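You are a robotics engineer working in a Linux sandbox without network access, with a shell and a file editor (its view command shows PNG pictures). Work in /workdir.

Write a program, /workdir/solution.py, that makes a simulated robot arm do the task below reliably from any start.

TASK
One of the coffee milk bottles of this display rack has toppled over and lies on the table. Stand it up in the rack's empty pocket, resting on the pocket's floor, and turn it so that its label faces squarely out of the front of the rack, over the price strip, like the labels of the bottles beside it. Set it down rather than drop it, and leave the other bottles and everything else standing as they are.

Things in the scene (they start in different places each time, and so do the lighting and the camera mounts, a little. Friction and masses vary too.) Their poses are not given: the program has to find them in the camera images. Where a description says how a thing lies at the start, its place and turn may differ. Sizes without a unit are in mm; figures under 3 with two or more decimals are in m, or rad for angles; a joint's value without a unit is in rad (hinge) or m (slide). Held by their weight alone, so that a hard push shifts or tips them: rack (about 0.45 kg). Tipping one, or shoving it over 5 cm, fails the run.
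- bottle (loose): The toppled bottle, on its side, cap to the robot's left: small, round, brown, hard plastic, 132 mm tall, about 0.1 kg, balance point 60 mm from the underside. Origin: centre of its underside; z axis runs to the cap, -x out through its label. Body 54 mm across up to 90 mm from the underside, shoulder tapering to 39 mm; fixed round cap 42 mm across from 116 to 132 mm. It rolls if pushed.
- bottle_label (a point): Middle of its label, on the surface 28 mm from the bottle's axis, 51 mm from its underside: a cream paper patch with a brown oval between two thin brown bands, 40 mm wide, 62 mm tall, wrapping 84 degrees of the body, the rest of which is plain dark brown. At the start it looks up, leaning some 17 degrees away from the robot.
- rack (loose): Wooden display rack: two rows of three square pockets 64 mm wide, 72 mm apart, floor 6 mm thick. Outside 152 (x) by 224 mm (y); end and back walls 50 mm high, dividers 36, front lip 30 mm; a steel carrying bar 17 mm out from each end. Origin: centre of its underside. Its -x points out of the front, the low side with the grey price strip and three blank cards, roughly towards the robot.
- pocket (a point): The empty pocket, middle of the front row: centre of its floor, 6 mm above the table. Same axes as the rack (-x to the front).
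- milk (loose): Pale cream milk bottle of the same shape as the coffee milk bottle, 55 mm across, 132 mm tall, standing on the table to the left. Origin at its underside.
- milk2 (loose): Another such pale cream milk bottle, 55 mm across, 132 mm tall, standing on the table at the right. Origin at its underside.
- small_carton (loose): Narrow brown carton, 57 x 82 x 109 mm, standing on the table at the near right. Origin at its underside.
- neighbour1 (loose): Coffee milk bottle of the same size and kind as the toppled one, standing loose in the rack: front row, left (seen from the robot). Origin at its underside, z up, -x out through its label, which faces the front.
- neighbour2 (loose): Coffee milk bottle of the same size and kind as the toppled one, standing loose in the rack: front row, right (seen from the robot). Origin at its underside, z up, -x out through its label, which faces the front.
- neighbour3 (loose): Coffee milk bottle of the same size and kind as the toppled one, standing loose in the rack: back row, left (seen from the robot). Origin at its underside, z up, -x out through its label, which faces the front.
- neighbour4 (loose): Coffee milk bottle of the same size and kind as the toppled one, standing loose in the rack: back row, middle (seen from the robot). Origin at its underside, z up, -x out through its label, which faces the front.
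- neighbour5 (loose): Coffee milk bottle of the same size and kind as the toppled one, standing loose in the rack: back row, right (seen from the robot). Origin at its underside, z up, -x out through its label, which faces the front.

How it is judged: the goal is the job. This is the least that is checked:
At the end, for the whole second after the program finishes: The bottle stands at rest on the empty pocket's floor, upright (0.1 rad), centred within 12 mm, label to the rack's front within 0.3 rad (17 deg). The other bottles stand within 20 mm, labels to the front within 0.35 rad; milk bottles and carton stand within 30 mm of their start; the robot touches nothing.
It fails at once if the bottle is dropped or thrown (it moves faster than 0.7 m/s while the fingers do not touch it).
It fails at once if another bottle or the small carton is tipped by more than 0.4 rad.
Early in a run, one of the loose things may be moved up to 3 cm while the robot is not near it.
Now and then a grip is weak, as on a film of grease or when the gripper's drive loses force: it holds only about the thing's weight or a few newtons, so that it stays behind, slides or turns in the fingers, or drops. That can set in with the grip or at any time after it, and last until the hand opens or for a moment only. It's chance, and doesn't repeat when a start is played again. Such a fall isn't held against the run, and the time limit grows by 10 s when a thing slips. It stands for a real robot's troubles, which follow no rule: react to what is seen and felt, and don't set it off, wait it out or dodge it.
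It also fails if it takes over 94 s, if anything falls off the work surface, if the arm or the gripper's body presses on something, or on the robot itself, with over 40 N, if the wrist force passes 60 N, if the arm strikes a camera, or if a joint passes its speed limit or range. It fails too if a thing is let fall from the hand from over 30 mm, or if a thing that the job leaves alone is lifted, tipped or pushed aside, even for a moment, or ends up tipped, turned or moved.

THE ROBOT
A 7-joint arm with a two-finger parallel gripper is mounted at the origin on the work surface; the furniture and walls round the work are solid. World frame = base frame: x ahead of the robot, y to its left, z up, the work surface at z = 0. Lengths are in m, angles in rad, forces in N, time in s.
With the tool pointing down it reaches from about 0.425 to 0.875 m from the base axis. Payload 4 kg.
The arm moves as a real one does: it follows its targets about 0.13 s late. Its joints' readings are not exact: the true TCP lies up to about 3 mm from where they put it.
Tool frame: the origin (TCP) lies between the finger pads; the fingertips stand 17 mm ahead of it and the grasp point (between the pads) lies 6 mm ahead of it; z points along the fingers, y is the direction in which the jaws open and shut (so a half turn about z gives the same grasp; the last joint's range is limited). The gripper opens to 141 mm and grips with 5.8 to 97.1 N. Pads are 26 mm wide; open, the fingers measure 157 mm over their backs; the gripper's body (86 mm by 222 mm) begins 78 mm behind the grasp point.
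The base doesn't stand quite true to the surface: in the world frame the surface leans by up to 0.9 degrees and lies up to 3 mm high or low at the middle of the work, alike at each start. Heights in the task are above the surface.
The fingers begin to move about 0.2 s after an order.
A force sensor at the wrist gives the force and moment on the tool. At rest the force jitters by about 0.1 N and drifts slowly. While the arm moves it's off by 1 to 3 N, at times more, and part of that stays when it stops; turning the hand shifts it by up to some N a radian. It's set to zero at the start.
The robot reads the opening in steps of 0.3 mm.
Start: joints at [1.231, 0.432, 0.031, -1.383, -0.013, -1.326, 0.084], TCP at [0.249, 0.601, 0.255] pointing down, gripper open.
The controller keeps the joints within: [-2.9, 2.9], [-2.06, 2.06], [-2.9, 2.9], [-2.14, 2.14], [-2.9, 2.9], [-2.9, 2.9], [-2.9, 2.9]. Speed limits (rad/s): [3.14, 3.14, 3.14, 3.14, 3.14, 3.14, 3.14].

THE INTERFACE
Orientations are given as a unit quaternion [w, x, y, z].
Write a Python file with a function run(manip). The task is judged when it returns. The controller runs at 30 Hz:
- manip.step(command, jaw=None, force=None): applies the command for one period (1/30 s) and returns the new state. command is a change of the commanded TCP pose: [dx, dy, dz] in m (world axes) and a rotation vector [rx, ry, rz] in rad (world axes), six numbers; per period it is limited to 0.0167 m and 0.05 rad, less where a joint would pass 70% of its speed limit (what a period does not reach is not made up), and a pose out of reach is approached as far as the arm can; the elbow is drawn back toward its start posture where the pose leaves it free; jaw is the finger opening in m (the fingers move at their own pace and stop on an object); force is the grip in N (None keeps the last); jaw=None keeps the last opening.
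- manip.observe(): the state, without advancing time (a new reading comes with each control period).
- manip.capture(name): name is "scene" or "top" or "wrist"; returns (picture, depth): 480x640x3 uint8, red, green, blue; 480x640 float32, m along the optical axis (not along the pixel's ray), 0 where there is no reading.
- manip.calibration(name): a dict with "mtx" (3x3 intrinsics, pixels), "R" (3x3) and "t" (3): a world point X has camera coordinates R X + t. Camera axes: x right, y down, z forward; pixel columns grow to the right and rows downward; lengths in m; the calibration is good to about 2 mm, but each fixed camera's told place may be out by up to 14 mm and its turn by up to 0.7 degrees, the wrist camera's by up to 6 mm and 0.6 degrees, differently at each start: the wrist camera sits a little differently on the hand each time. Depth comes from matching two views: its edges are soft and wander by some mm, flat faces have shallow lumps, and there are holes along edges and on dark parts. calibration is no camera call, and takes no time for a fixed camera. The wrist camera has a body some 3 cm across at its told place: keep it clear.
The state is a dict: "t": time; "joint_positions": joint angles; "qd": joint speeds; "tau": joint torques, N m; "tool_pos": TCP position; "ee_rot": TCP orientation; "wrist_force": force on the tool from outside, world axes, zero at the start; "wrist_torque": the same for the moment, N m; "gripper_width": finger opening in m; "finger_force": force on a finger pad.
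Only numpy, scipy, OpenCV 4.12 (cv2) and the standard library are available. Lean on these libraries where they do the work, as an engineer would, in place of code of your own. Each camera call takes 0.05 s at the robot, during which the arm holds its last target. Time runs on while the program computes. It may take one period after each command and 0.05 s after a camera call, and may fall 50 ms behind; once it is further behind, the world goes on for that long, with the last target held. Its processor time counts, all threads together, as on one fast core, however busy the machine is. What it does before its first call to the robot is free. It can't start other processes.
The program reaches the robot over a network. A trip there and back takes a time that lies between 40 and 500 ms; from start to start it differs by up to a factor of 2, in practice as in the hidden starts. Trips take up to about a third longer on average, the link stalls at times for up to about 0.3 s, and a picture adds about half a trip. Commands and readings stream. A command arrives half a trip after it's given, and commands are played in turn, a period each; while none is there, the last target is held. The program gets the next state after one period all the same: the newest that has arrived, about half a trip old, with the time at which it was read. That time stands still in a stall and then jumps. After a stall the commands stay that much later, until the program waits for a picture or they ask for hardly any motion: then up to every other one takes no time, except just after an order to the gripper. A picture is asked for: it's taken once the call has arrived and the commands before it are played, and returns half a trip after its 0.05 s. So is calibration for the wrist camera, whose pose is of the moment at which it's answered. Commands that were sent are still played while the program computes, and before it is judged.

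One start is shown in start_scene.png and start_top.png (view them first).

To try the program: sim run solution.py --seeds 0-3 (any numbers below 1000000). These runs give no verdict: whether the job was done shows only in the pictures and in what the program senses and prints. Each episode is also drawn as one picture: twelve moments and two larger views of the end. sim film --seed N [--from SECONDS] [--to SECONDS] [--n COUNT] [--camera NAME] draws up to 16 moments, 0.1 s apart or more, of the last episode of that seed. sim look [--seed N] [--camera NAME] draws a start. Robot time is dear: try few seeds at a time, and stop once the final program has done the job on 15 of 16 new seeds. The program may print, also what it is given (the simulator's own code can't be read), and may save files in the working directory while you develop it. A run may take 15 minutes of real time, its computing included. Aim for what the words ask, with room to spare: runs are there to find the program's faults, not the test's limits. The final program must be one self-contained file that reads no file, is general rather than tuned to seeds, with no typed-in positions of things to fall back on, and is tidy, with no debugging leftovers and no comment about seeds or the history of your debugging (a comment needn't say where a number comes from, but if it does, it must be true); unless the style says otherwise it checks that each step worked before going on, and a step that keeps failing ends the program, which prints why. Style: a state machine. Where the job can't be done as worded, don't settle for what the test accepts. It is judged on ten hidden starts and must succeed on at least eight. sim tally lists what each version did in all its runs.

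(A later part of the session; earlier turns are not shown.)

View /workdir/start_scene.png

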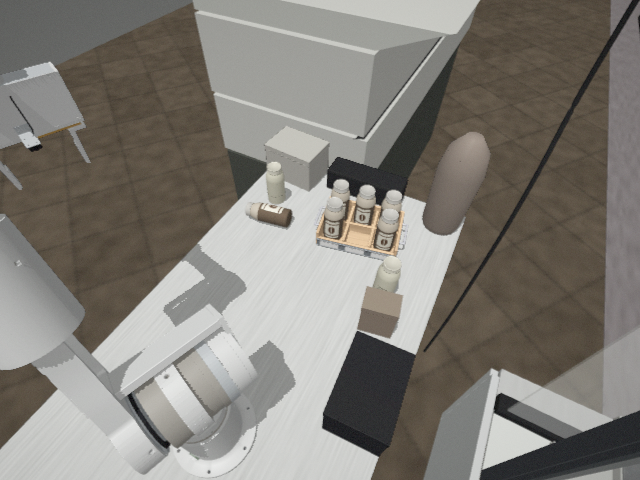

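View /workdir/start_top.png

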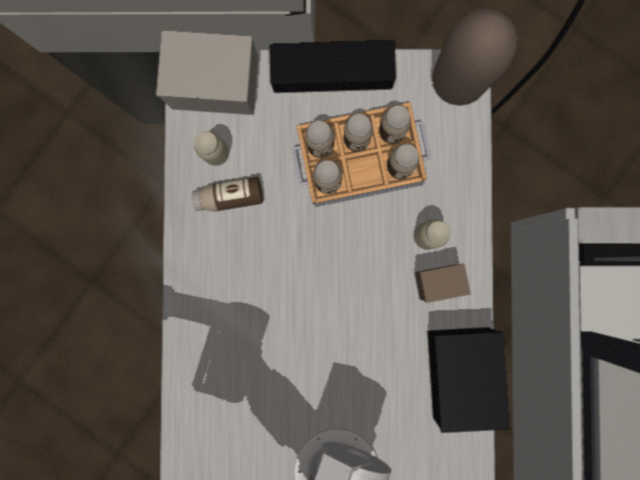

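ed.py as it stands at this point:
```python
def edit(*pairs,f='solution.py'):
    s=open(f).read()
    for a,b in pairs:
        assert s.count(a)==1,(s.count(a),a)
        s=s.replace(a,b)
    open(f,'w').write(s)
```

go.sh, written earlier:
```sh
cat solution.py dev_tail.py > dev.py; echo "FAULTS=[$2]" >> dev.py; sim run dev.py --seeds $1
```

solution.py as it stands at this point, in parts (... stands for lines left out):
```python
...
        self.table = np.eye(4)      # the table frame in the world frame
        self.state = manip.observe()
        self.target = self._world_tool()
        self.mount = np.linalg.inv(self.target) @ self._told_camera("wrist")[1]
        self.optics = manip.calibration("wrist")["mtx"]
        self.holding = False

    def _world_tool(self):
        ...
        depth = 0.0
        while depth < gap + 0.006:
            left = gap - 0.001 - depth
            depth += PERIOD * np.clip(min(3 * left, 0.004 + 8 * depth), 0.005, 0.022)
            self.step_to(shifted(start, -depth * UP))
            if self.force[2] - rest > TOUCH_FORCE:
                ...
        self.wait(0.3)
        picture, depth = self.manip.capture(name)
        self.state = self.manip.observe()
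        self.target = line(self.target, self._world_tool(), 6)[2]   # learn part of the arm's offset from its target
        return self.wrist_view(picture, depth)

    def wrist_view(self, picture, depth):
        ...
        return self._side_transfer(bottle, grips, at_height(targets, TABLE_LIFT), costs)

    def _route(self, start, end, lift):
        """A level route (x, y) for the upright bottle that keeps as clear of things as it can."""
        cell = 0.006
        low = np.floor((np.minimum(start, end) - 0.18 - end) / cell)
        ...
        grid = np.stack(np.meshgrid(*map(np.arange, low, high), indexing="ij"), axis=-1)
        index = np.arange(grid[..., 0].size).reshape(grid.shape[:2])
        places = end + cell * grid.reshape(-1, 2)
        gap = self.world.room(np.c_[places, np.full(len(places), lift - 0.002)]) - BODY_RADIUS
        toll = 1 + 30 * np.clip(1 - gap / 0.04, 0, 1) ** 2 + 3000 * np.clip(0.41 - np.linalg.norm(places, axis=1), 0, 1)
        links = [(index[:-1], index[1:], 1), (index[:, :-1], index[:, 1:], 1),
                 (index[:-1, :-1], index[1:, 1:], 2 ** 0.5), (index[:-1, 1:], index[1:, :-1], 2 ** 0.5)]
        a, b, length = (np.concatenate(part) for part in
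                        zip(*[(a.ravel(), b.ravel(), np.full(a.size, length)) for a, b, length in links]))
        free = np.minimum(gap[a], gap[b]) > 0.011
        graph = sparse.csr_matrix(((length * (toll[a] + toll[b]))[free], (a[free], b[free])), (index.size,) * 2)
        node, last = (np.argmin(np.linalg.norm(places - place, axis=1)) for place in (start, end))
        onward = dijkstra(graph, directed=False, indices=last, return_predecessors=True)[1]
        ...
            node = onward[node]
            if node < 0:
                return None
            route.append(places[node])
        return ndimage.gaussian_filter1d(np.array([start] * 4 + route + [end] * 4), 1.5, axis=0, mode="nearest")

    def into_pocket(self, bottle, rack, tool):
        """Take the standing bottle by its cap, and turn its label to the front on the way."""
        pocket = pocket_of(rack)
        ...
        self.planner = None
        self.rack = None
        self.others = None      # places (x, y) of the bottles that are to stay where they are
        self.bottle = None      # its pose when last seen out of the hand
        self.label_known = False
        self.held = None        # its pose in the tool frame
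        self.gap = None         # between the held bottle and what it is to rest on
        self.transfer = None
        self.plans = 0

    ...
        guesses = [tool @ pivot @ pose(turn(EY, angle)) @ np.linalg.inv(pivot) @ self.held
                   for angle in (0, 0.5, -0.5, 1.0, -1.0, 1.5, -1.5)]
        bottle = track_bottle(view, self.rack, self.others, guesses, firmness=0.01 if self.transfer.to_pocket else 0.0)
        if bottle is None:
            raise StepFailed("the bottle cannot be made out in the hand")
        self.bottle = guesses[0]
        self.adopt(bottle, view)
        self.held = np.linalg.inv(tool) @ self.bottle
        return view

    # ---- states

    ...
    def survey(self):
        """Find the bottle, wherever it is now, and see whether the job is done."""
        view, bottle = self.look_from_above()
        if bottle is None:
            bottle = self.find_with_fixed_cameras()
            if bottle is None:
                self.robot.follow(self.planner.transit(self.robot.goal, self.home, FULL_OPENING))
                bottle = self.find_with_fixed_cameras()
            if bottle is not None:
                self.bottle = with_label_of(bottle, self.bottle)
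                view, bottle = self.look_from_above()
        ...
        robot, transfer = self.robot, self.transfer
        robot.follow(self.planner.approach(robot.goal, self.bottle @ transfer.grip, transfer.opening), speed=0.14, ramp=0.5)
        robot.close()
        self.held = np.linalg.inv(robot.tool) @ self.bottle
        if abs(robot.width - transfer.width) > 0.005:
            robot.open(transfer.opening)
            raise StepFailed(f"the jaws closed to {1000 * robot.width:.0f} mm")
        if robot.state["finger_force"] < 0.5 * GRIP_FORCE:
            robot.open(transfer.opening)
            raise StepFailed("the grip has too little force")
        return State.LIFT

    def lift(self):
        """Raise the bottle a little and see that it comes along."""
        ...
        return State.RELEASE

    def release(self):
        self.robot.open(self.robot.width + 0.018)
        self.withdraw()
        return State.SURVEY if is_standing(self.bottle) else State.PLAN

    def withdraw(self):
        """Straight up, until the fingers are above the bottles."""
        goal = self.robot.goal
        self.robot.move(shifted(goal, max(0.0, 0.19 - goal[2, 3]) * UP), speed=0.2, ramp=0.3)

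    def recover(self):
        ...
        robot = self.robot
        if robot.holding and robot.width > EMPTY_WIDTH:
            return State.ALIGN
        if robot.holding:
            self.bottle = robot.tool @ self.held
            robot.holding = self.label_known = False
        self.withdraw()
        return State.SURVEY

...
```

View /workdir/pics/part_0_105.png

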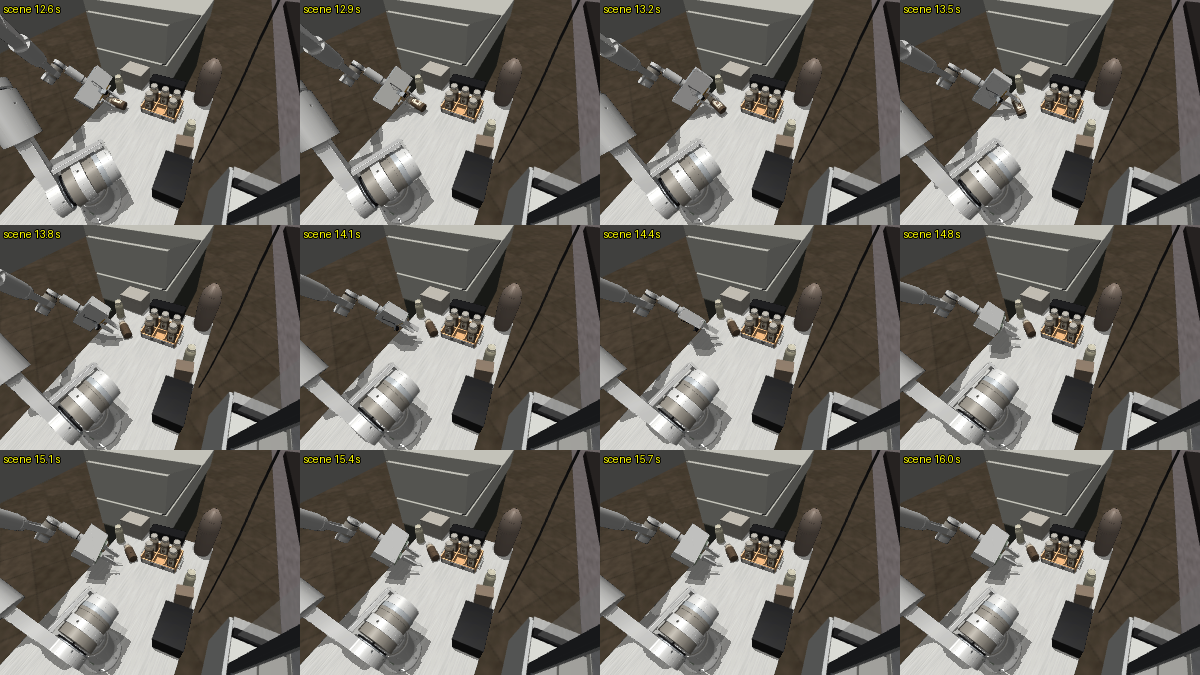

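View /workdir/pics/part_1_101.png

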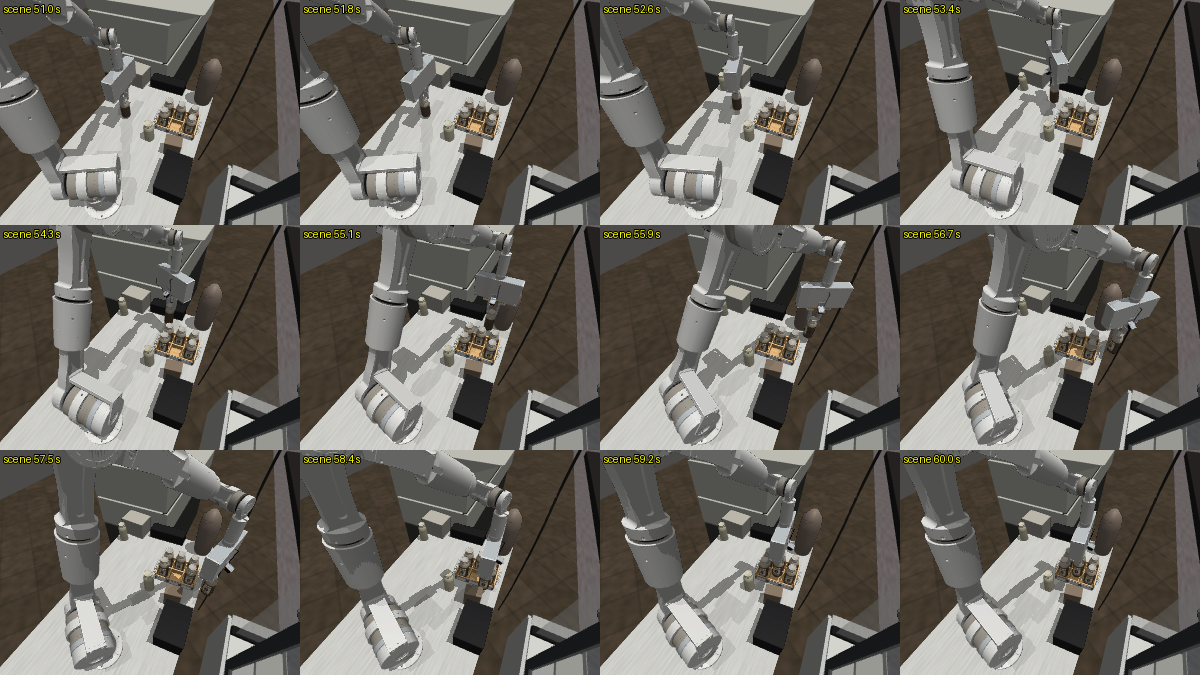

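```bash
cd /workdir; python3 - <<'E'
from ed import edit
s=open('solution.py').read()
def cut(a,b):return s[s.index(a):s.index(b)]
edit(
(cut("        gap = self.world.room(np.c_[places","        links = "),'''        gap = self.world.room(np.c_[places, np.full(len(places), lift - 0.002)]) - BODY_RADIUS
        over_bottles = self.world.room(np.c_[places, np.full(len(places), 0.07)]) < BODY_RADIUS
        toll = 1 + 30 * np.clip(1 - gap / 0.04, 0, 1) ** 2 + 2 * over_bottles
        usable = (gap > 0.011) & (np.linalg.norm(places, axis=1) > 0.402) & (self.world.edge_distance(places) > 0.04)
'''),
("        free = np.minimum(gap[a], gap[b]) > 0.011\n","        free = usable[a] & usable[b]\n"),
('''            route.append(places[node])
''','''            route.append(places[node])
        if np.linalg.norm(np.diff(route, axis=0), axis=1).sum() > 1.4 * np.linalg.norm(end - start) + 0.15:
            return None
'''),
('''"""A level route (x, y) for the upright bottle that keeps as clear of things as it can."""''','''"""A level route (x, y) over the table that keeps the upright bottle clear of things, without a long detour."""'''),
("0.005, 0.022)","0.005, 0.017)"),
("max(0.0, 0.19 - goal[2, 3])","max(0.0, 0.21 - goal[2, 3])"),
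('''        self.mount = np.linalg.inv(self.target) @ self._told_camera("wrist")[1]
        self.optics = manip.calibration("wrist")["mtx"]
''','''        self.optics, camera = self._told_camera("wrist")
        self.mount = np.linalg.inv(self.target) @ camera
'''),
("        self.target = line(self.target, self._world_tool(), 6)[2]   # learn part of the arm's offset from its target\n",
'''        # The arm rests a little off its target, partly for good and partly in passing: learn a share of that.
        far_off = distance_between(self.goal, self.tool) > 0.01 or angle_between(self.goal, self.tool) > 0.03
        self.target = line(self.target, self._world_tool(), 6)[-1 if far_off else 2]
'''),
('''        if bottle is None:
            raise StepFailed("the bottle cannot be made out in the hand")
''','''        if bottle is None:
            between = np.abs(transform(np.linalg.inv(tool), view.points)) < (0.03, self.robot.width / 2, 0.04)
            if np.count_nonzero(between.all(axis=1)) < 50:
                self.robot.holding = False
                raise StepFailed("there is nothing between the fingers")
            raise StepFailed("the bottle cannot be made out in the hand")
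'''),
('''        if robot.holding:
            self.bottle = robot.tool @ self.held
            robot.holding = self.label_known = False
''','''        if self.held is not None:       # lost on the way: look for it where the hand is
            self.bottle = robot.tool @ self.held
            self.held, self.label_known, robot.holding = None, False, False
'''),
('''        self.held = np.linalg.inv(robot.tool) @ self.bottle
        if abs(robot.width''','''        if abs(robot.width'''),
('''        return State.LIFT
''','''        self.held = np.linalg.inv(robot.tool) @ self.bottle
        return State.LIFT
'''),
('''        self.robot.open(self.robot.width + 0.018)
''','''        self.held = None
        self.robot.open(self.robot.width + 0.018)
'''),
("# its pose in the tool frame","# its pose in the tool frame, while it is in the hand"),
("# its pose when last seen out of the hand","# its pose as last known"),
)
E
sed -i 's/if (a\[0\],b\[0\])==(.lift.,.align.)/& and a[5] is not None and b[5] is not None/' dev_tail.py
export OMP_NUM_THREADS=1 OPENBLAS_NUM_THREADS=1; python3 t4.py | cut -c1-300; sh go.sh 105 "('carry',1,30,.0548)"; sh go.sh 107 "('carry',2,45,.05),('carry',2,58,0.0)";  sh go.sh 108 "('carry',1,48,.0548),('carry',1,56,0.0)"
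```

```text
Counter({'S P48': 93, ('g', 40, 1): 83, 'L S P48': 15, ('g', 40, -1): 14, 'S P160': 6, ('g', 50, 1): 5, 'S P64': 5, ('g', 30, 1): 5, ('g', 58, -1): 4, ('g', 30, -1): 4, ('g', 20, -1): 4, ('g', 15, -1): 1, 'L S P160': 1}) 0.03833464361328129 0.21188315300000005
seed 105: ran (59.15 s, 1.56 s of it while the program computed)
  peaks (forces smoothed over 0.04 s; joint_speed as a share of its limit): {'wrist_N': 15.09, 'joint_speed': 0.48}
  printed:
    [  3.7 s] Bottle at [0.487 0.229 0.027]: going to stand it up
    INJECT carry 0.0548 12.0
    [ 15.1 s] ALIGN failed: there is nothing between the fingers
    [ 18.8 s] Bottle at [0.549 0.157 0.027]: going to stand it up
    [ 37.3 s] Bottle at [0.47  0.23  0.065]: going to put it in the pocket
    [ 56.9 s] In the pocket: 3.4 mm off centre, label 3.2 deg off (seen)
    [ 56.9 s] Done: the bottle stands in the pocket with its label to the front.
    overview:3.7 plan:3.7 approach:6.7 grasp:9.5 lift:11.1 carry:14.1 align:15.1 recover:16.0 survey:18.8 plan:18.8 approach:21.1 grasp:24.1 lift:25.7 carry:28.4 align:29.6 set_down:32.5 release:34.2 survey:37.3 plan:37.3 approach:39.9 grasp:42.2 lift:43.9 carry:46.9 align:49.1 set_down:53.4 release:54.7 survey:56.9
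    min grip force ('carry', 0.0)
    held change lift->align mm [[0.0, 0.0, 0.0], [-0.1, 0.6, -0.0], [0.9, 0.5, -0.0]]
    tag 72069
seed 105 drawn, picture: /workdir/pics/film_27_105.png
1 run
seed 107: ran (94.48 s, 2.37 s of it while the program computed)
  peaks (forces smoothed over 0.04 s; joint_speed as a share of its limit): {'wrist_N': 12.99, 'joint_speed': 0.43}
  printed:
    [  3.7 s] Bottle at [0.456 0.219 0.027]: going to stand it up
    [  6.4 s] APPROACH failed: the bottle is no longer where it was
    [  9.5 s] Bottle at [0.445 0.196 0.027]: going to stand it up
    [ 28.4 s] Bottle at [0.411 0.171 0.065]: going to put it in the pocket
    INJECT carry 0.05 36.3
    INJECT carry 0.0 36.6
    [ 37.5 s] CARRY failed: the bottle slipped out of the fingers
    [ 40.2 s] Bottle at [ 0.312 -0.069  0.027]: going to lay it in the open
    [ 55.7 s] Bottle at [0.47  0.199 0.028]: going to stand it up
    [ 72.5 s] Bottle at [0.442 0.17  0.066]: going to put it in the pocket
    [ 92.2 s] In the pocket: 2.4 mm off centre, label 2.6 deg off (seen)
    [ 92.2 s] Done: the bottle stands in the pocket with its label to the front.
    overview:3.7 plan:3.7 approach:6.4 recover:7.1 survey:9.5 plan:9.5 approach:12.2 grasp:15.0 lift:16.5 carry:19.0 align:20.2 set_down:22.9 release:24.5 survey:28.4 plan:28.4 approach:31.1 grasp:33.3 lift:34.8 carry:37.5 recover:38.0 survey:40.2 plan:40.2 approach:43.1 grasp:45.5 lift:46.9 carry:50.1 align:51.3 set_down:53.9 release:55.7 plan:55.7 approach:59.7 grasp:62.1 lift:63.6 carry:66.0 align:67.0 set_down:69.0 release:70.6 survey:72.5 plan:72.5 approach:75.1 grasp:77.4 lift:78.8 carry:81.8 align:85.1 set_down:89.2 release:90.5 survey:92.2
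    min grip force ('carry', 0.0)
    held change lift->align mm [[-0.4, 0.1, -0.2], [0.0, -0.2, 0.1], [0.8, -0.3, 0.4], [-0.9, 0.9, 0.0]]
    tag 53350
seed 107 drawn, picture: /workdir/pics/film_28_107.png
1 run
seed 108: ran (37.9 s, 1.28 s of it while the program computed)
  peaks (forces smoothed over 0.04 s; joint_speed as a share of its limit): {'wrist_N': 14.74, 'joint_speed': 0.51}
  printed:
    [  3.7 s] Bottle at [0.417 0.138 0.027]: going to stand it up
    INJECT carry 0.0548 11.7
    INJECT carry 0.0 11.9
    [ 18.3 s] Bottle at [0.443 0.126 0.065]: going to put it in the pocket
    [ 35.8 s] In the pocket: 1.7 mm off centre, label 0.1 deg off (seen)
    [ 35.8 s] Done: the bottle stands in the pocket with its label to the front.
    overview:3.7 plan:3.7 approach:6.3 grasp:8.8 lift:10.1 carry:12.1 align:13.2 set_down:14.1 release:15.6 survey:18.3 plan:18.3 approach:20.2 grasp:22.4 lift:23.9 carry:26.8 align:28.7 set_down:32.6 release:33.9 survey:35.8
    min grip force ('align', 0.0)
    held change lift->align mm [[22.0, 0.7, -0.3], [-0.5, -0.2, 0.0]]
    tag 12478
seed 108 drawn, picture: /workdir/pics/film_29_108.png
1 run
```

View /workdir/pics/film_28_107.png

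```bash
cd /workdir; awk 'length>120{print FILENAME":"NR": "length}' solution.py; sed -n '/^# -* planning/,/^# -* state machine/p' solution.py
```

```bash
cd /workdir; sed -n '/^# -* state machine/,$p' solution.py
```

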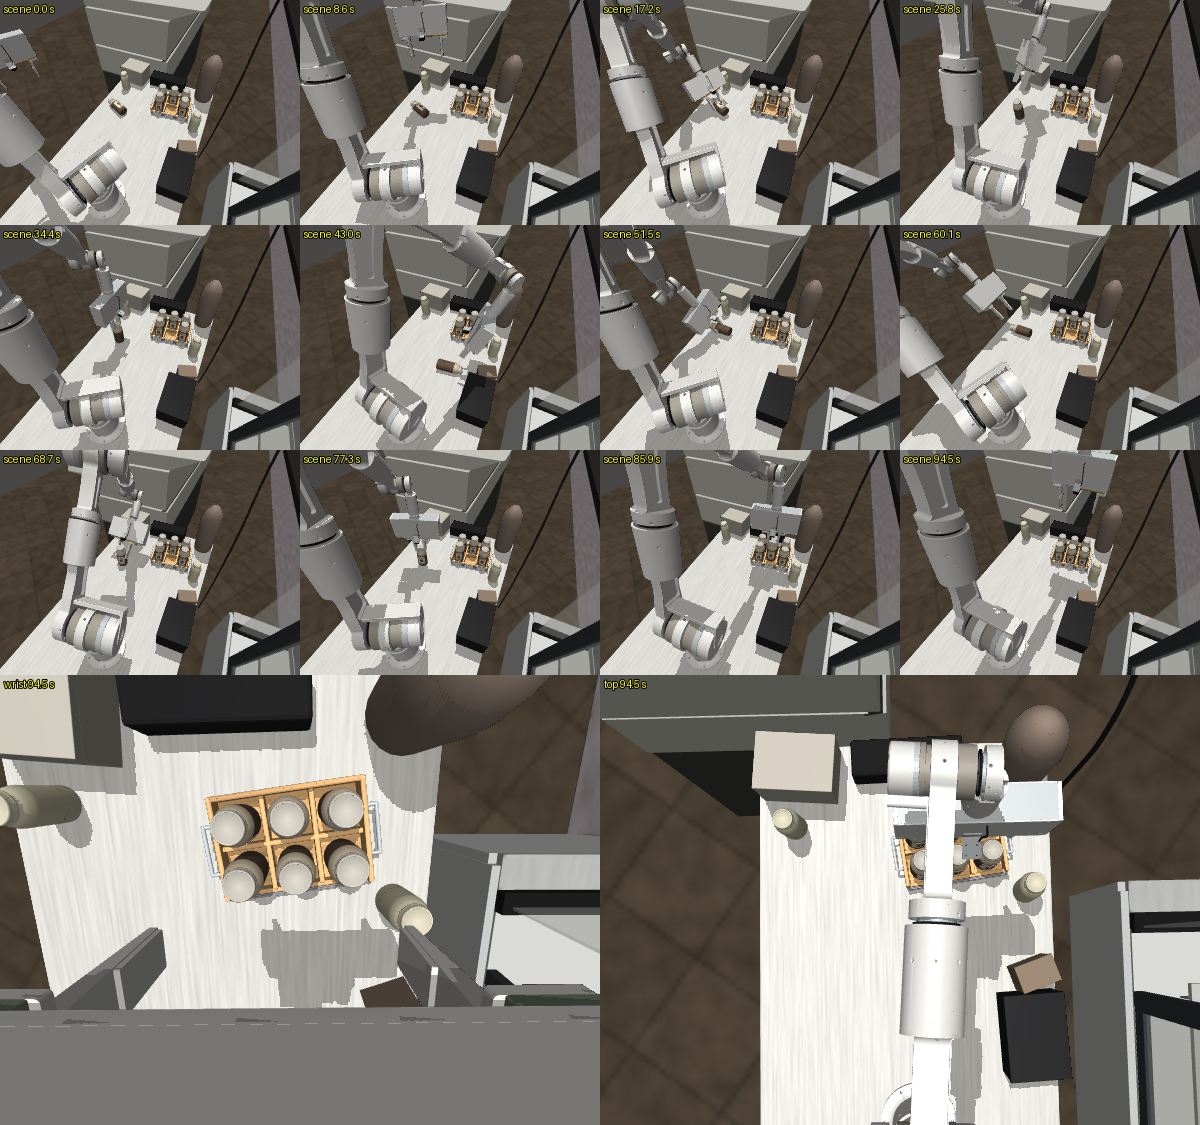

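```text
solution.py:399: 124
solution.py:684: 127
solution.py:902: 124
solution.py:910: 127
solution.py:921: 125
solution.py:1154: 122
solution.py:1180: 126
solution.py:1189: 124
solution.py:1210: 123
solution.py:1255: 130
# ---------------------------------------------------------------------------- planning

class Map:
    """What stands on and round the table, as solid columns on a grid."""

    CELL, LAYER, ORIGIN, SHAPE = 0.004, 0.005, np.array([-0.1, -0.55]), (300, 330)

    def __init__(self, table_points, obstacle_points, standing):
        outline = cv2.convexHull(np.c_[self._cells(table_points)[::-1]].astype(np.int32))
        table = cv2.fillConvexPoly(np.zeros(self.SHAPE, np.uint8), outline, 1)
        self.inset = self._distances(table)
        self.heights = np.zeros(self.SHAPE, np.float32)
        np.maximum.at(self.heights, self._cells(obstacle_points), obstacle_points[:, 2])
        self.heights = np.minimum(self.heights, ndimage.rank_filter(self.heights, -3, size=3))     # drop specks
        for centre, radius, height in [(np.zeros(2), 0.17, 0.4)] + [(xy, BODY_RADIUS, 0.136) for xy in standing]:
            row, column = self._cells(centre)
            disc = cv2.circle(np.zeros(self.SHAPE, np.float32), (int(column), int(row)), round(radius / self.CELL), height, -1)
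            self.heights = np.maximum(self.heights, disc)
        self.layers = {}

    def _cells(self, points):
        cells = np.rint((points[..., :2] - self.ORIGIN) / self.CELL).astype(int)
        return tuple(np.clip(cells[..., k], 0, self.SHAPE[k] - 1) for k in range(2))

    def _distances(self, free):
        return cv2.distanceTransform(free.astype(np.uint8), cv2.DIST_L2, 5) * self.CELL

    def room(self, points):
        """Level distance from each point to the nearest thing that reaches up to it."""
        cells = self._cells(points)
        levels = np.clip(points[..., 2] / self.LAYER, 0, 80).astype(int)
        levels = np.where(levels > 32, levels // 8 * 8, levels)
        out = np.empty(levels.shape)
        for level in np.flatnonzero(np.bincount(levels.ravel())):
            if level not in self.layers:
                self.layers[level] = self._distances(self.heights <= level * self.LAYER)
            chosen = levels == level
            out[chosen] = self.layers[level][cells[0][chosen], cells[1][chosen]]
        return out

    def edge_distance(self, points):
        return self.inset[self._cells(points)]

    def clearance(self, frames, balls, headroom=0.008):
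        """For each pose, the least gap between a shape and the things; negative if it is in the table."""
        points = transform(frames, balls[:, :3])
        points[..., 2] -= balls[:, 3]
        gaps = self.room(points - headroom * UP) - balls[:, 3]
        return np.where(points[..., 2].min(axis=-1) < 0.005, -1.0, gaps.min(axis=-1))


BOTTLE_BALLS = np.array([(0, 0, z, BODY_RADIUS) for z in np.linspace(BODY_RADIUS, 0.105, 4)]
                        + [(0.019 * x, 0.019 * y, z, 0.008) for x, y in ((1, 0), (0, 1), (-1, 0), (0, -1))
                           for z in (0.008, 0.124)])


@dataclass
class Transfer:
    grip: np.ndarray        # the tool in the bottle's frame
    way: np.ndarray         # the bottle's poses, from lifted to above its new place
    opening: float          # of the jaws as they approach
    width: float            # of the jaws on the bottle
    to_pocket: bool = False


class Planner:
    """Searches for grips and ways that the arm can reach and that keep clear of the map."""

    def __init__(self, world, camera):
        self.world = world
        self.hands = {opening: hand_shape(opening, camera) for opening in (FULL_OPENING, WIDE_OPENING, NARROW_OPENING)}

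    def hand_room(self, tools, opening, **options):
        return self.world.clearance(tools, self.hands[opening], **options)

    def hand_fits(self, tools, opening, margin=MARGIN, slack=0.0):
        return reachable(tools, slack) & (self.hand_room(tools, opening) > margin)

    def transit(self, start, end, opening):
        """A free way for the empty hand: up as far as needed, across in joint space, and down."""
        for height in (0.0, 0.2, 0.26, 0.32, SURVEY_HEIGHT):
            ends = np.array([shifted(tool, max(0.0, height - tool[2, 3]) * UP) for tool in (start, end)])
            across = tools_for(np.linspace(*joints_for(ends), 30))
            rise = np.linspace(*ends[:, 2, 3], 30) - across[:, 2, 3]
            across = shifted(across, rise[:, None] * UP)
            if self.hand_room(across, opening, headroom=0.025).min() > 0.025 and reachable(across[1:-1]).all():
                break
        return np.concatenate([line(start, ends[0]), across[1:-1], line(ends[1], end)])

    def lookout(self, grasp, opening):
        """A pose drawn back from the grasp, clear of things even if they have shifted a little."""
        back = shifted(grasp, -(0.07 if grasp[2, 3] > 0.1 else 0.12) * grasp[:3, 2])
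        for rise in (0.02, 0.04, 0.06, 0.08):
            tool = shifted(back, rise * UP)
            if self.hand_room(tool[None], opening, headroom=0.025)[0] > 0.045:
                break
        return tool

    def approach(self, start, grasp, opening):
        """The way from the lookout into the grasp: straight if that is free, else ending downwards."""
        straight = line(start, grasp)
        if self.hand_room(straight, opening).min() > 2 * MARGIN:
            return straight
        above = shifted(grasp, (start[2, 3] - grasp[2, 3]) * UP)
        return np.concatenate([line(start, above), line(above, grasp)])

    @staticmethod
    def side_grip(bottle, height, slant, roll, side):
        """Jaws across a lying bottle, the hand slanted towards its cap and rolled about its axis.

        Side picks the side for the camera. A rolled grip is shallower, to keep the lower finger off the table.
        """
        slant, roll = np.radians([slant, roll])
        axis = bottle[:3, 2]
        top = turn(axis, roll) @ unit(UP - axis * axis[2])
        z = -np.cos(slant) * top - np.sin(slant) * axis
        x = side * (np.sin(slant) * top - np.cos(slant) * axis)
        depth = (FINGERTIP - GRASP_POINT) * np.cos(slant) + PAD_HALF_WIDTH * abs(np.sin(slant))
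        place = bottle[:3, 3] + height * axis + (depth - 0.008 if roll else 0.0) * top
        return np.linalg.inv(bottle) @ pose(np.c_[x, np.cross(z, x), z], place - GRASP_POINT * z)

    def free_spots(self):
        """Places well inside the table at which the hand can take a standing bottle from above."""
        x, y = np.meshgrid(np.arange(0.2, 0.7, 0.03), np.arange(-0.4, 0.4, 0.03))
        spots = np.c_[x.ravel(), y.ravel(), np.zeros(x.size)]
        radius = np.linalg.norm(spots, axis=1)
        spots = spots[(radius > 0.44) & (radius < 0.66) & (self.world.edge_distance(spots) > 0.09)
                      & (self.world.room(spots) > BODY_RADIUS + 0.035)]
        if len(spots) == 0:
            raise StepFailed("there is no free spot on the table")
        return spots

    def _spot_costs(self, spots, bottle, rack):
        front = transform(rack, np.array([[-0.15, 0, 0]]))[0]
        return (0.5 * np.linalg.norm(spots - centre_of(bottle), axis=1) + 0.3 * np.linalg.norm(spots - front, axis=1)
                - np.minimum(self.world.room(spots), 0.14) - 1.5 * np.minimum(self.world.edge_distance(spots), 0.18))

    def _side_transfer(self, bottle, grips, targets, costs):
        """The first transfer with a free way, in the order of the grips and then of the targets' costs."""
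        lifted = shifted(bottle, TABLE_LIFT * UP)
        grips = np.array([self.side_grip(bottle, *spec) for spec in grips])
        for grip in grips[self.hand_fits(bottle @ grips, WIDE_OPENING)][:12]:
            spins = np.abs(joints_for(targets @ grip)[:, 6] - joints_for(bottle[None] @ grip)[0, 6])
            order = np.argsort(costs + 0.02 * (angle_between(targets, bottle) + spins))
            order = order[reachable(targets[order] @ grip) & (spins[order] < 4.0)][:150]
            room = self.hand_room(targets[order] @ grip, WIDE_OPENING, headroom=0.015 + TABLE_LIFT)
            for target in targets[order[room > 0.03][:8]]:
                for way in self._table_ways(lifted, target):
                    if self._is_free(way, grip):
                        return Transfer(grip, way, WIDE_OPENING, 2 * (CAP_RADIUS if grip[2, 3] > 0.1 else BODY_RADIUS))
        return None

    def _is_free(self, way, grip):
        """Hand and bottle keep well clear of things, or at least draw away from what they start near."""
        tools = way @ grip
        if not followable(np.concatenate([tools, at_height(way[-1:], 0) @ grip])):
            return False
        drawn = 0.1 * distance_between(tools, tools[0]) - 0.004
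        rooms = self.hand_room(tools, WIDE_OPENING), self.world.clearance(way, BOTTLE_BALLS)
        return all(np.all(room > np.minimum(0.02, room[0] + drawn)) for room in rooms)

    @staticmethod
    def _table_ways(start, end):
        """Ways for the bottle low over the table: turning as it travels, or drawing clear first."""
        middle = pose(position=BOTTLE_HEIGHT / 2 * UP)
        first, last = start @ middle, end @ middle
        travel = (last[:3, 3] - first[:3, 3]) * (1, 1, 0)
        inwards = -0.08 * unit(first[:3, 3] * (1, 1, 0))
        for ahead in (np.zeros(3), travel, inwards, -inwards):
            via = shifted(first, ahead)
            way = np.concatenate([line(first, via, 8), line(via, last, 20)[1:]]) @ np.linalg.inv(middle)
            yield at_height(way, np.linspace(lowest_point(start), TABLE_LIFT, len(way)))

    def stand_up(self, bottle, rack):
        """Stand a lying bottle on a free spot."""
        spots = self.free_spots()
        yaws = turn(UP, np.arange(0, 2 * np.pi, np.pi / 8))
        targets = pose(yaws[None], spots[:, None] + TABLE_LIFT * UP).reshape(-1, 4, 4)
        costs = np.repeat(self._spot_costs(spots, bottle, rack), len(yaws))
        grips = [(height, slant, roll, side) for roll in (0, -15, 15) for side in (1, -1) for height, slant in
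                 ((0.068, 40), (0.068, 30), (0.072, 50), (0.060, 20), (0.082, 50), (0.082, 58), (0.052, 15))]
        return self._side_transfer(bottle, grips, targets, costs)

    def lay_in_the_open(self, bottle, rack):
        """Move a lying bottle to an open spot, best with its cap to the left, where it can be stood up."""
        spots = self.free_spots()
        flat = pointed(bottle, unit(bottle[:3, 2] * (1, 1, 0)))
        headings = np.radians(np.arange(-90, 180, 22.5))
        rotations = turn(UP, headings - np.arctan2(flat[1, 2], flat[0, 2])) @ flat[:3, :3]
        targets = pose(rotations[None], spots[:, None] - rotations[:, :, 2] * BOTTLE_HEIGHT / 2).reshape(-1, 4, 4)
        costs = self._spot_costs(spots, bottle, rack) - 2 * np.minimum(self.world.room(spots + 0.06 * UP), 0.17)
        costs = (costs[:, None] + 0.12 * np.abs(headings - np.radians(80))).ravel()
        next_grasps = at_height(targets, 0) @ self.side_grip(flat, 0.068, 40, 0, 1)
        costs += 0.2 * ~self.hand_fits(next_grasps, WIDE_OPENING, margin=2 * MARGIN)
        grips = [(height, slant, roll, side) for roll in (0, -15, 15) for height in (0.060, 0.045, 0.080, 0.030)
                 for slant in (0, -20, 20, -35, 35, -48, 50) for side in (1, -1)]
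        grips += [(0.128, slant, 0, side) for slant in (0, 25, 45, 58) for side in (1, -1)]
        return self._side_transfer(bottle, grips, at_height(targets, TABLE_LIFT), costs)

    def _route(self, start, end, lift):
        """A level route (x, y) over the table that keeps the upright bottle clear of things, without a long detour."""
        cell = 0.006
        low = np.floor((np.minimum(start, end) - 0.18 - end) / cell)
        high = np.ceil((np.maximum(start, end) + 0.18 - end) / cell)
        grid = np.stack(np.meshgrid(*map(np.arange, low, high), indexing="ij"), axis=-1)
        index = np.arange(grid[..., 0].size).reshape(grid.shape[:2])
        places = end + cell * grid.reshape(-1, 2)
        gap = self.world.room(np.c_[places, np.full(len(places), lift - 0.002)]) - BODY_RADIUS
        over_bottles = self.world.room(np.c_[places, np.full(len(places), 0.07)]) < BODY_RADIUS
        toll = 1 + 30 * np.clip(1 - gap / 0.04, 0, 1) ** 2 + 2 * over_bottles
        usable = (gap > 0.011) & (np.linalg.norm(places, axis=1) > 0.402) & (self.world.edge_distance(places) > 0.04)
        links = [(index[:-1], index[1:], 1), (index[:, :-1], index[:, 1:], 1),
                 (index[:-1, :-1], index[1:, 1:], 2 ** 0.5), (index[:-1, 1:], index[1:, :-1], 2 ** 0.5)]
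        a, b, length = (np.concatenate(part) for part in
                        zip(*[(a.ravel(), b.ravel(), np.full(a.size, length)) for a, b, length in links]))
        free = usable[a] & usable[b]
        graph = sparse.csr_matrix(((length * (toll[a] + toll[b]))[free], (a[free], b[free])), (index.size,) * 2)
        node, last = (np.argmin(np.linalg.norm(places - place, axis=1)) for place in (start, end))
        onward = dijkstra(graph, directed=False, indices=last, return_predecessors=True)[1]
        route = [start]
        while node != last:
            node = onward[node]
            if node < 0:
                return None
            route.append(places[node])
        if np.linalg.norm(np.diff(route, axis=0), axis=1).sum() > 1.4 * np.linalg.norm(end - start) + 0.15:
            return None
        return ndimage.gaussian_filter1d(np.array([start] * 4 + route + [end] * 4), 1.5, axis=0, mode="nearest")

    def into_pocket(self, bottle, rack, tool):
        """Take the standing bottle by its cap, and turn its label to the front on the way."""
        pocket = pocket_of(rack)
        at_home = distance_between(bottle, pocket) < 0.02
        for lift in RACK_LIFTS:
            route = np.array([bottle[:2, 3], pocket[:2, 3]]) if at_home else self._route(bottle[:2, 3], pocket[:2, 3], lift)
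            if route is None:
                continue
            share = np.linspace(0, 1, 60)
            places = np.c_[np.array([np.interp(share, np.linspace(0, 1, len(route)), c) for c in route.T]).T,
                           np.full(len(share), lift)]
            upright = pointed(bottle, UP)
            lifted = shifted(bottle, (lift - bottle[2, 3]) * UP)
            grips = pose(turn(UP, np.arange(0, 2 * np.pi, np.pi / 12)) @ turn(EX, np.pi), (CAP_GRIP_HEIGHT + GRASP_POINT) * UP)
            spin_now = joints_for(tool[None])[0, 6]
            first, last = joints_for(bottle @ grips)[:, 6], joints_for(pocket @ grips)[:, 6]
            costs = 0.5 * np.abs(first - spin_now) + np.abs(last - first) + 0.3 * np.maximum(first ** 2, last ** 2)
            for k in np.argsort(costs)[:16]:
                spin = wrap(yaw_of(pocket) - yaw_of(upright) + last[k] - first[k]) - (last[k] - first[k])
                way = pose(turn(UP, spin * np.minimum(share / 0.85, 1)) @ upright[:3, :3], places)
                way = np.concatenate([line(lifted, way[0], 4), way])
                tools = np.concatenate([bottle[None], way]) @ grips[k]
                if followable(tools) and self.hand_room(tools, NARROW_OPENING).min() > MARGIN / 2:
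                    roomy = self.hand_room(tools[:1], WIDE_OPENING)[0] > MARGIN
                    return Transfer(grips[k], way, WIDE_OPENING if roomy else NARROW_OPENING, 2 * CAP_RADIUS, to_pocket=True)
        return None


# ----------------------------------------------------------------------- state machine
```

```text
# ----------------------------------------------------------------------- state machine

class State(Enum):
    OVERVIEW = auto()
    SURVEY = auto()
    PLAN = auto()
    APPROACH = auto()
    GRASP = auto()
    LIFT = auto()
    CARRY = auto()
    ALIGN = auto()
    SET_DOWN = auto()
    RELEASE = auto()
    RECOVER = auto()
    DONE = auto()


class Job:
    """One method per state. It returns the next state, or raises StepFailed, which leads to RECOVER."""

    def __init__(self, manip):
        self.robot = Robot(manip)
        self.home = self.robot.tool
        self.table_points = None
        self.obstacles = None
        self.planner = None
        self.rack = None
        self.others = None      # places (x, y) of the bottles that are to stay where they are
        self.bottle = None      # its pose as last known
        self.label_known = False
        self.held = None        # its pose in the tool frame, while it is in the hand
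        self.gap = None         # between the held bottle and what it is to rest on
        self.transfer = None
        self.plans = 0

    def run(self):
        state, failures = State.OVERVIEW, Counter()
        while state is not State.DONE:
            try:
                state = getattr(self, state.name.lower())()
            except StepFailed as problem:
                failures[state] += 1
                self.report(f"{state.name} failed: {problem}")
                if failures[state] >= MAX_FAILURES or self.plans > MAX_PLANS:
                    self.report(f"Giving up, as {state.name} keeps failing: {problem}")
                    return
                state = State.OVERVIEW if self.planner is None else State.RECOVER
        self.report("Done: the bottle stands in the pocket with its label to the front.")

    def report(self, text):
        print(f"[{self.robot.state['t']:5.1f} s] {text}")

    # ---- what is known about the scene

    def leave_alone(self, caps):
        """Add the standing bottles that are not yet known to the others."""
        new = np.linalg.norm(caps[:, None] - self.others, axis=2).min(axis=1) > 0.04
        self.others = np.vstack([self.others, caps[new]])

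    def update_rack_and_others(self, view):
        """Follow the rack and the standing bottles, any of which may have been moved a little."""
        caps = find_caps(view)
        guess = rack_from_caps(caps, self.rack)
        rack = fit_rack(view, self.rack if guess is None else guess)
        if rack is not None and (guess is not None or distance_between(rack, self.rack) < 0.008):
            self.rack = rack
        elif guess is not None:
            self.rack = guess
        self.others[:len(NEIGHBOURS)] = transform(self.rack, NEIGHBOURS)[:, :2]
        for other in self.others[len(NEIGHBOURS):]:
            misses = np.linalg.norm(caps - other, axis=1)
            if len(caps) and misses.min() < 0.045:
                other[:] = caps[np.argmin(misses)]

    def without_bottle(self, points, band):
        near = np.flatnonzero(np.linalg.norm(points - centre_of(self.bottle), axis=1) < 0.1)
        on_bottle = bottle_distance(transform(np.linalg.inv(self.bottle), points[near])) < band
        return np.delete(points, near[on_bottle], axis=0)

    def update_map(self, view):
        """Add what the view shows, and forget what it shows to be gone."""
        unseen = ~view.project(self.obstacles)[2]
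        points = np.vstack([self.obstacles[unseen], view.points[view.points[:, 2] > 0.014]])
        self.obstacles = self.without_bottle(points, 0.012)
        self.planner = Planner(Map(self.table_points, self.obstacles, self.others), self.robot.mount[:3, 3])

    def adopt(self, bottle, view):
        """Take over a new pose of the bottle, with the label where the view shows it, or else where it was."""
        self.bottle = with_label_of(bottle, self.bottle)
        self.update_label(view, self.bottle)

    def update_label(self, view, bottle):
        """Read the label off the bottle where the view has it; a glimpse does not overrule what is known."""
        sighting, bottle = read_label(view, bottle)
        if sighting in (Label.CLEAR, Label.MISSING) or (sighting is Label.GLIMPSED and not self.label_known):
            self.bottle = with_label_of(self.bottle, bottle)
            self.label_known = sighting is not Label.MISSING
        return sighting

    def view_from_fixed(self, name):
        """A fixed camera's view, shifted to agree with the wrist camera on the table and the rack."""
        view = self.robot.look(name).levelled()
        rack = rack_from_caps(find_caps(view), self.rack)
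        return view if rack is None else view.move(pose(position=(self.rack - rack)[:3, 3] * (1, 1, 0)))

    def read_label_from_the_side(self):
        """Read the standing bottle's label with the scene camera."""
        view = self.view_from_fixed("scene")
        bottle = track_bottle(view, self.rack, self.others, [pointed(self.bottle, UP)], firmness=0.1)
        return Label.UNCLEAR if bottle is None else self.update_label(view, bottle)

    def find_with_fixed_cameras(self):
        for name in ("top", "scene"):
            bottle = find_bottle(self.view_from_fixed(name), self.rack, self.others)
            if bottle is not None:
                return bottle
        return None

    def survey_pose(self):
        """Hand high and pointing down, the bottle between the fingers and the rack in view."""
        place = centre_of(self.bottle)[:2]
        place = place + np.clip(self.rack[:2, 3] - (0.03, 0) - place, -0.11, 0.11)
        place *= max(1.0, 0.42 / np.linalg.norm(place))
        return pose(turn(EX, np.pi), np.r_[place, SURVEY_HEIGHT])

    def look_from_above(self):
        self.robot.jaws(FULL_OPENING)
        self.robot.follow(self.planner.transit(self.robot.goal, self.survey_pose(), FULL_OPENING))
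        view = self.robot.look()
        self.update_rack_and_others(view)
        return view, find_bottle(view, self.rack, self.others)

    def look_at_held(self):
        """Measure how the bottle sits in the hand, and return the view."""
        view = self.robot.look()
        if self.robot.width < EMPTY_WIDTH:
            raise StepFailed("the bottle slipped out of the fingers")
        tool = self.robot.tool
        pivot = pose(position=GRASP_POINT * UP)
        guesses = [tool @ pivot @ pose(turn(EY, angle)) @ np.linalg.inv(pivot) @ self.held
                   for angle in (0, 0.5, -0.5, 1.0, -1.0, 1.5, -1.5)]
        bottle = track_bottle(view, self.rack, self.others, guesses, firmness=0.01 if self.transfer.to_pocket else 0.0)
        if bottle is None:
            between = np.abs(transform(np.linalg.inv(tool), view.points)) < (0.03, self.robot.width / 2, 0.04)
            if np.count_nonzero(between.all(axis=1)) < 50:
                self.robot.holding = False
                raise StepFailed("there is nothing between the fingers")
            raise StepFailed("the bottle cannot be made out in the hand")
        self.bottle = guesses[0]
        self.adopt(bottle, view)
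        self.held = np.linalg.inv(tool) @ self.bottle
        return view

    # ---- states

    def overview(self):
        """Find the table, the rack and the bottles from above, and calibrate the wrist camera."""
        robot = self.robot
        top = robot.look("top")
        top_normal = top.table_plane()[0]
        caps = find_caps(top.levelled())
        self.rack = rack_from_caps(caps)
        if self.rack is None:
            raise StepFailed("the rack is not to be seen")
        self.others = transform(self.rack, NEIGHBOURS)[:, :2]
        self.leave_alone(caps)
        self.bottle = find_bottle(top, self.rack, self.others, toppled=True)
        if self.bottle is None:
            raise StepFailed("the toppled bottle is not to be seen")

        robot.follow(tools_for(np.linspace(*joints_for(np.array([robot.goal, self.survey_pose()])), 30)))
        view = robot.look()
        robot.mount = shifted(robot.mount, -mount_error(view, robot.tool, robot.width))
        normal, middle = robot.wrist_view(view.picture, view.depth).table_plane()
        rotation = swing(UP, unit(3 * normal + top_normal))
        robot.table = robot.table @ pose(rotation, middle - rotation @ (middle * (1, 1, 0)))
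        view = robot.wrist_view(view.picture, view.depth)

        pairs = (find_caps(view)[:, None] - self.others).reshape(-1, 2)
        pairs = pairs[np.linalg.norm(pairs, axis=1) < 0.035]
        offset = np.r_[np.median(pairs, axis=0) if len(pairs) else (0, 0), 0]
        top.move(pose(position=offset))
        self.rack, self.others = shifted(self.rack, offset), self.others + offset[:2]
        self.bottle = shifted(self.bottle, offset)
        self.table_points = max(clusters(top.points[np.abs(top.points[:, 2]) < 0.005]), key=len)
        self.obstacles = self.without_bottle(top.points[top.points[:, 2] > 0.014], 0.02)
        self.update_rack_and_others(view)
        self.leave_alone(find_caps(view))
        bottle = find_bottle(view, self.rack, self.others, toppled=True)
        if bottle is not None:
            self.adopt(bottle, view)
        self.update_map(view)
        return State.SURVEY if bottle is None else State.PLAN

    def survey(self):
        """Find the bottle, wherever it is now, and see whether the job is done."""
        view, bottle = self.look_from_above()
        if bottle is None:
            bottle = self.find_with_fixed_cameras()
            if bottle is None:
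                self.robot.follow(self.planner.transit(self.robot.goal, self.home, FULL_OPENING))
                bottle = self.find_with_fixed_cameras()
            if bottle is not None:
                self.bottle = with_label_of(bottle, self.bottle)
                view, bottle = self.look_from_above()
        if bottle is None:
            raise StepFailed("the bottle is not to be seen")
        bottle = settled(bottle)
        self.adopt(bottle, view)
        pocket = pocket_of(self.rack)
        if is_standing(bottle) and distance_between(bottle, pocket) < 0.015:
            sighting = self.read_label_from_the_side()
            off = wrap(yaw_of(self.bottle) - yaw_of(pocket))
            self.report(f"In the pocket: {1000 * distance_between(bottle, pocket):.1f} mm off centre, "
                        f"label {np.degrees(off):.1f} deg off ({sighting.value})")
            on_floor = abs(bottle[2, 3] - pocket[2, 3]) < 0.005 and tilt_of(bottle) < TILT_TOLERANCE
            if on_floor and self.label_known and abs(off) < LABEL_TOLERANCE:
                return State.DONE
        elif is_standing(bottle) and not self.label_known:
            self.read_label_from_the_side()
        self.update_map(view)
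        return State.PLAN

    def plan(self):
        """Choose the next transfer."""
        self.plans += 1
        if self.plans > MAX_PLANS:
            raise StepFailed(f"the bottle is not in its place after {MAX_PLANS} tries")
        if is_standing(self.bottle):
            aim, self.transfer = "put it in the pocket", self.planner.into_pocket(self.bottle, self.rack, self.robot.goal)
        else:
            aim, self.transfer = "stand it up", self.planner.stand_up(self.bottle, self.rack)
            if self.transfer is None:
                aim, self.transfer = "lay it in the open", self.planner.lay_in_the_open(self.bottle, self.rack)
        if self.transfer is None:
            raise StepFailed(f"there is no free way to {aim}")
        self.report(f"Bottle at {np.round(centre_of(self.bottle), 3)}: going to {aim}")
        return State.APPROACH

    def approach(self):
        """Look at the bottle from close by, and check that the plan still holds."""
        robot, transfer = self.robot, self.transfer
        lookout = self.planner.lookout(self.bottle @ transfer.grip, transfer.opening)
        robot.jaws(transfer.opening)
        robot.follow(self.planner.transit(robot.goal, lookout, transfer.opening))
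        view = robot.look()
        self.update_rack_and_others(view)
        planned = self.bottle
        bottle = track_bottle(view, self.rack, self.others, [planned], firmness=0.01 * transfer.to_pocket)
        if bottle is None:
            raise StepFailed("the bottle is no longer where it was")
        bottle = with_label_of(settled(bottle), planned)
        grasp = bottle @ transfer.grip
        self.adopt(bottle, view)
        self.update_map(view)
        if distance_between(bottle, planned) > 0.012 or self.planner.hand_room(grasp[None], transfer.opening)[0] < MARGIN / 2:
            self.report("Things have shifted")
            return State.PLAN
        transfer.way = transfer.way @ np.linalg.inv(bottle) @ self.bottle
        transfer.grip = np.linalg.inv(self.bottle) @ grasp
        return State.GRASP

    def grasp(self):
        robot, transfer = self.robot, self.transfer
        robot.follow(self.planner.approach(robot.goal, self.bottle @ transfer.grip, transfer.opening), speed=0.14, ramp=0.5)
        robot.close()
        if abs(robot.width - transfer.width) > 0.005:
            robot.open(transfer.opening)
            raise StepFailed(f"the jaws closed to {1000 * robot.width:.0f} mm")
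        if robot.state["finger_force"] < 0.5 * GRIP_FORCE:
            robot.open(transfer.opening)
            raise StepFailed("the grip has too little force")
        self.held = np.linalg.inv(robot.tool) @ self.bottle
        return State.LIFT

    def lift(self):
        """Raise the bottle a little and see that it comes along."""
        robot = self.robot
        robot.move(shifted(robot.goal, TABLE_LIFT * UP), speed=0.06)
        held = self.held
        self.look_at_held()
        expected = robot.tool @ held
        lag = centre_of(expected)[2] - centre_of(self.bottle)[2]
        turned = angle_between(with_label_of(self.bottle, expected), expected)
        if lag > 0.007 or turned > 0.12:
            raise StepFailed(f"the bottle slid {1000 * lag:.0f} mm and turned {np.degrees(turned):.0f} deg in the fingers")
        return State.CARRY

    def carry(self):
        way = self.transfer.way @ np.linalg.inv(self.held)
        self.robot.follow(way, speed=0.15 if self.transfer.to_pocket else 0.2, spin=1.1)
        return State.ALIGN

    def over_pocket(self):
        return is_standing(self.bottle) and np.linalg.norm((self.bottle - pocket_of(self.rack))[:2, 3]) < 0.04

    def rest_in_pocket(self, view):
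        """The bottle's place in the pocket, from the picture that also shows the bottle."""
        rack = fit_rack(view, self.rack)
        if rack is None or distance_between(rack, self.rack) > 0.015:
            raise StepFailed("the rack cannot be made out under the bottle")
        self.rack = rack
        off = wrap(yaw_of(self.bottle) - yaw_of(rack))
        return pocket_of(rack) @ pose(turn(UP, off if abs(off) > 0.3 else 0.0))     # more takes a new grip

    def rest_on_table(self, view, rather_flat):
        """The nearest pose, upright or flat, in which the hand can leave the bottle on the table."""
        axes = [UP, unit(self.bottle[:3, 2] * (1, 1, 0) + 1e-6 * EX)]
        if tilt_of(self.bottle) > (0.3 if rather_flat else 1.1):
            axes.reverse()
        for axis in axes:
            rest = at_height(pointed(self.bottle, axis), view.floor_near(centre_of(self.bottle)))[None]
            if (self.planner.hand_fits(rest @ np.linalg.inv(self.held), NARROW_OPENING, MARGIN / 3, slack=0.05)[0]
                    and self.planner.world.clearance(at_height(rest, 0.008), BOTTLE_BALLS)[0] > -0.004):
                return rest[0]
        raise StepFailed("the bottle cannot be set down as it sits in the fingers")

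    def align(self):
        """Bring the bottle, as it really sits in the hand, squarely over its place.

        The joints have play that can swallow a small move, so over the pocket each one is checked.
        """
        for attempt in range(6):
            view = self.look_at_held()
            over_pocket = self.over_pocket()
            rest = self.rest_in_pocket(view) if over_pocket else self.rest_on_table(view, rather_flat=attempt > 2)
            gap = lowest_point(self.bottle) - lowest_point(rest)
            turned = angle_between(rest, self.bottle)
            aside = np.linalg.norm((rest - self.bottle)[:2, 3]) if over_pocket else 0.0
            inside = gap < RIM_GAP - 0.012 and aside < 0.007
            if over_pocket and gap < RIM_GAP + 0.004 and turned < TILT_TOLERANCE and (inside or aside < 0.002 + 0.0003 * attempt):
                self.gap = gap
                return State.SET_DOWN
            self.gap = RIM_GAP if over_pocket and not inside else max(gap, 0.004 * (turned > TILT_TOLERANCE))
            way = line(self.bottle, rest)
            way = at_height(way, lowest_point(rest) + np.linspace(gap, self.gap, len(way)))
            self.robot.follow(way @ np.linalg.inv(self.held), speed=0.05, spin=0.6, ramp=0.25)
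            if not over_pocket and turned < TILT_TOLERANCE:
                return State.SET_DOWN
        raise StepFailed("the bottle keeps shifting in the fingers")

    def set_down(self):
        """Lower the bottle until it is felt to land; if that is not felt where it should be, look."""
        robot = self.robot
        start = robot.goal
        touched = robot.touch_down(self.gap)
        short = self.gap - (start[2, 3] - robot.goal[2, 3])
        if not touched or short > 0.005:
            view = self.look_at_held()
            floor = pocket_of(self.rack)[2, 3] if self.over_pocket() else view.floor_near(centre_of(self.bottle))
            if lowest_point(self.bottle) > floor + 0.005 or 0.2 < tilt_of(self.bottle) < np.pi / 2 - 0.2:
                if touched:
                    robot.move(start, speed=0.06)
                raise StepFailed("the bottle did not come to rest on its place")
        self.bottle = robot.tool @ self.held
        return State.RELEASE

    def release(self):
        self.held = None
        self.robot.open(self.robot.width + 0.018)
        self.withdraw()
        return State.SURVEY if is_standing(self.bottle) else State.PLAN

    def withdraw(self):
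        """Straight up, until the fingers are above the bottles."""
        goal = self.robot.goal
        self.robot.move(shifted(goal, max(0.0, 0.21 - goal[2, 3]) * UP), speed=0.2, ramp=0.3)

    def recover(self):
        """Set down whatever is still held; otherwise get clear and look again."""
        robot = self.robot
        if robot.holding and robot.width > EMPTY_WIDTH:
            return State.ALIGN
        if self.held is not None:       # lost on the way: look for it where the hand is
            self.bottle = robot.tool @ self.held
            self.held, self.label_known, robot.holding = None, False, False
        self.withdraw()
        return State.SURVEY


def run(manip):
    Job(manip).run()
```

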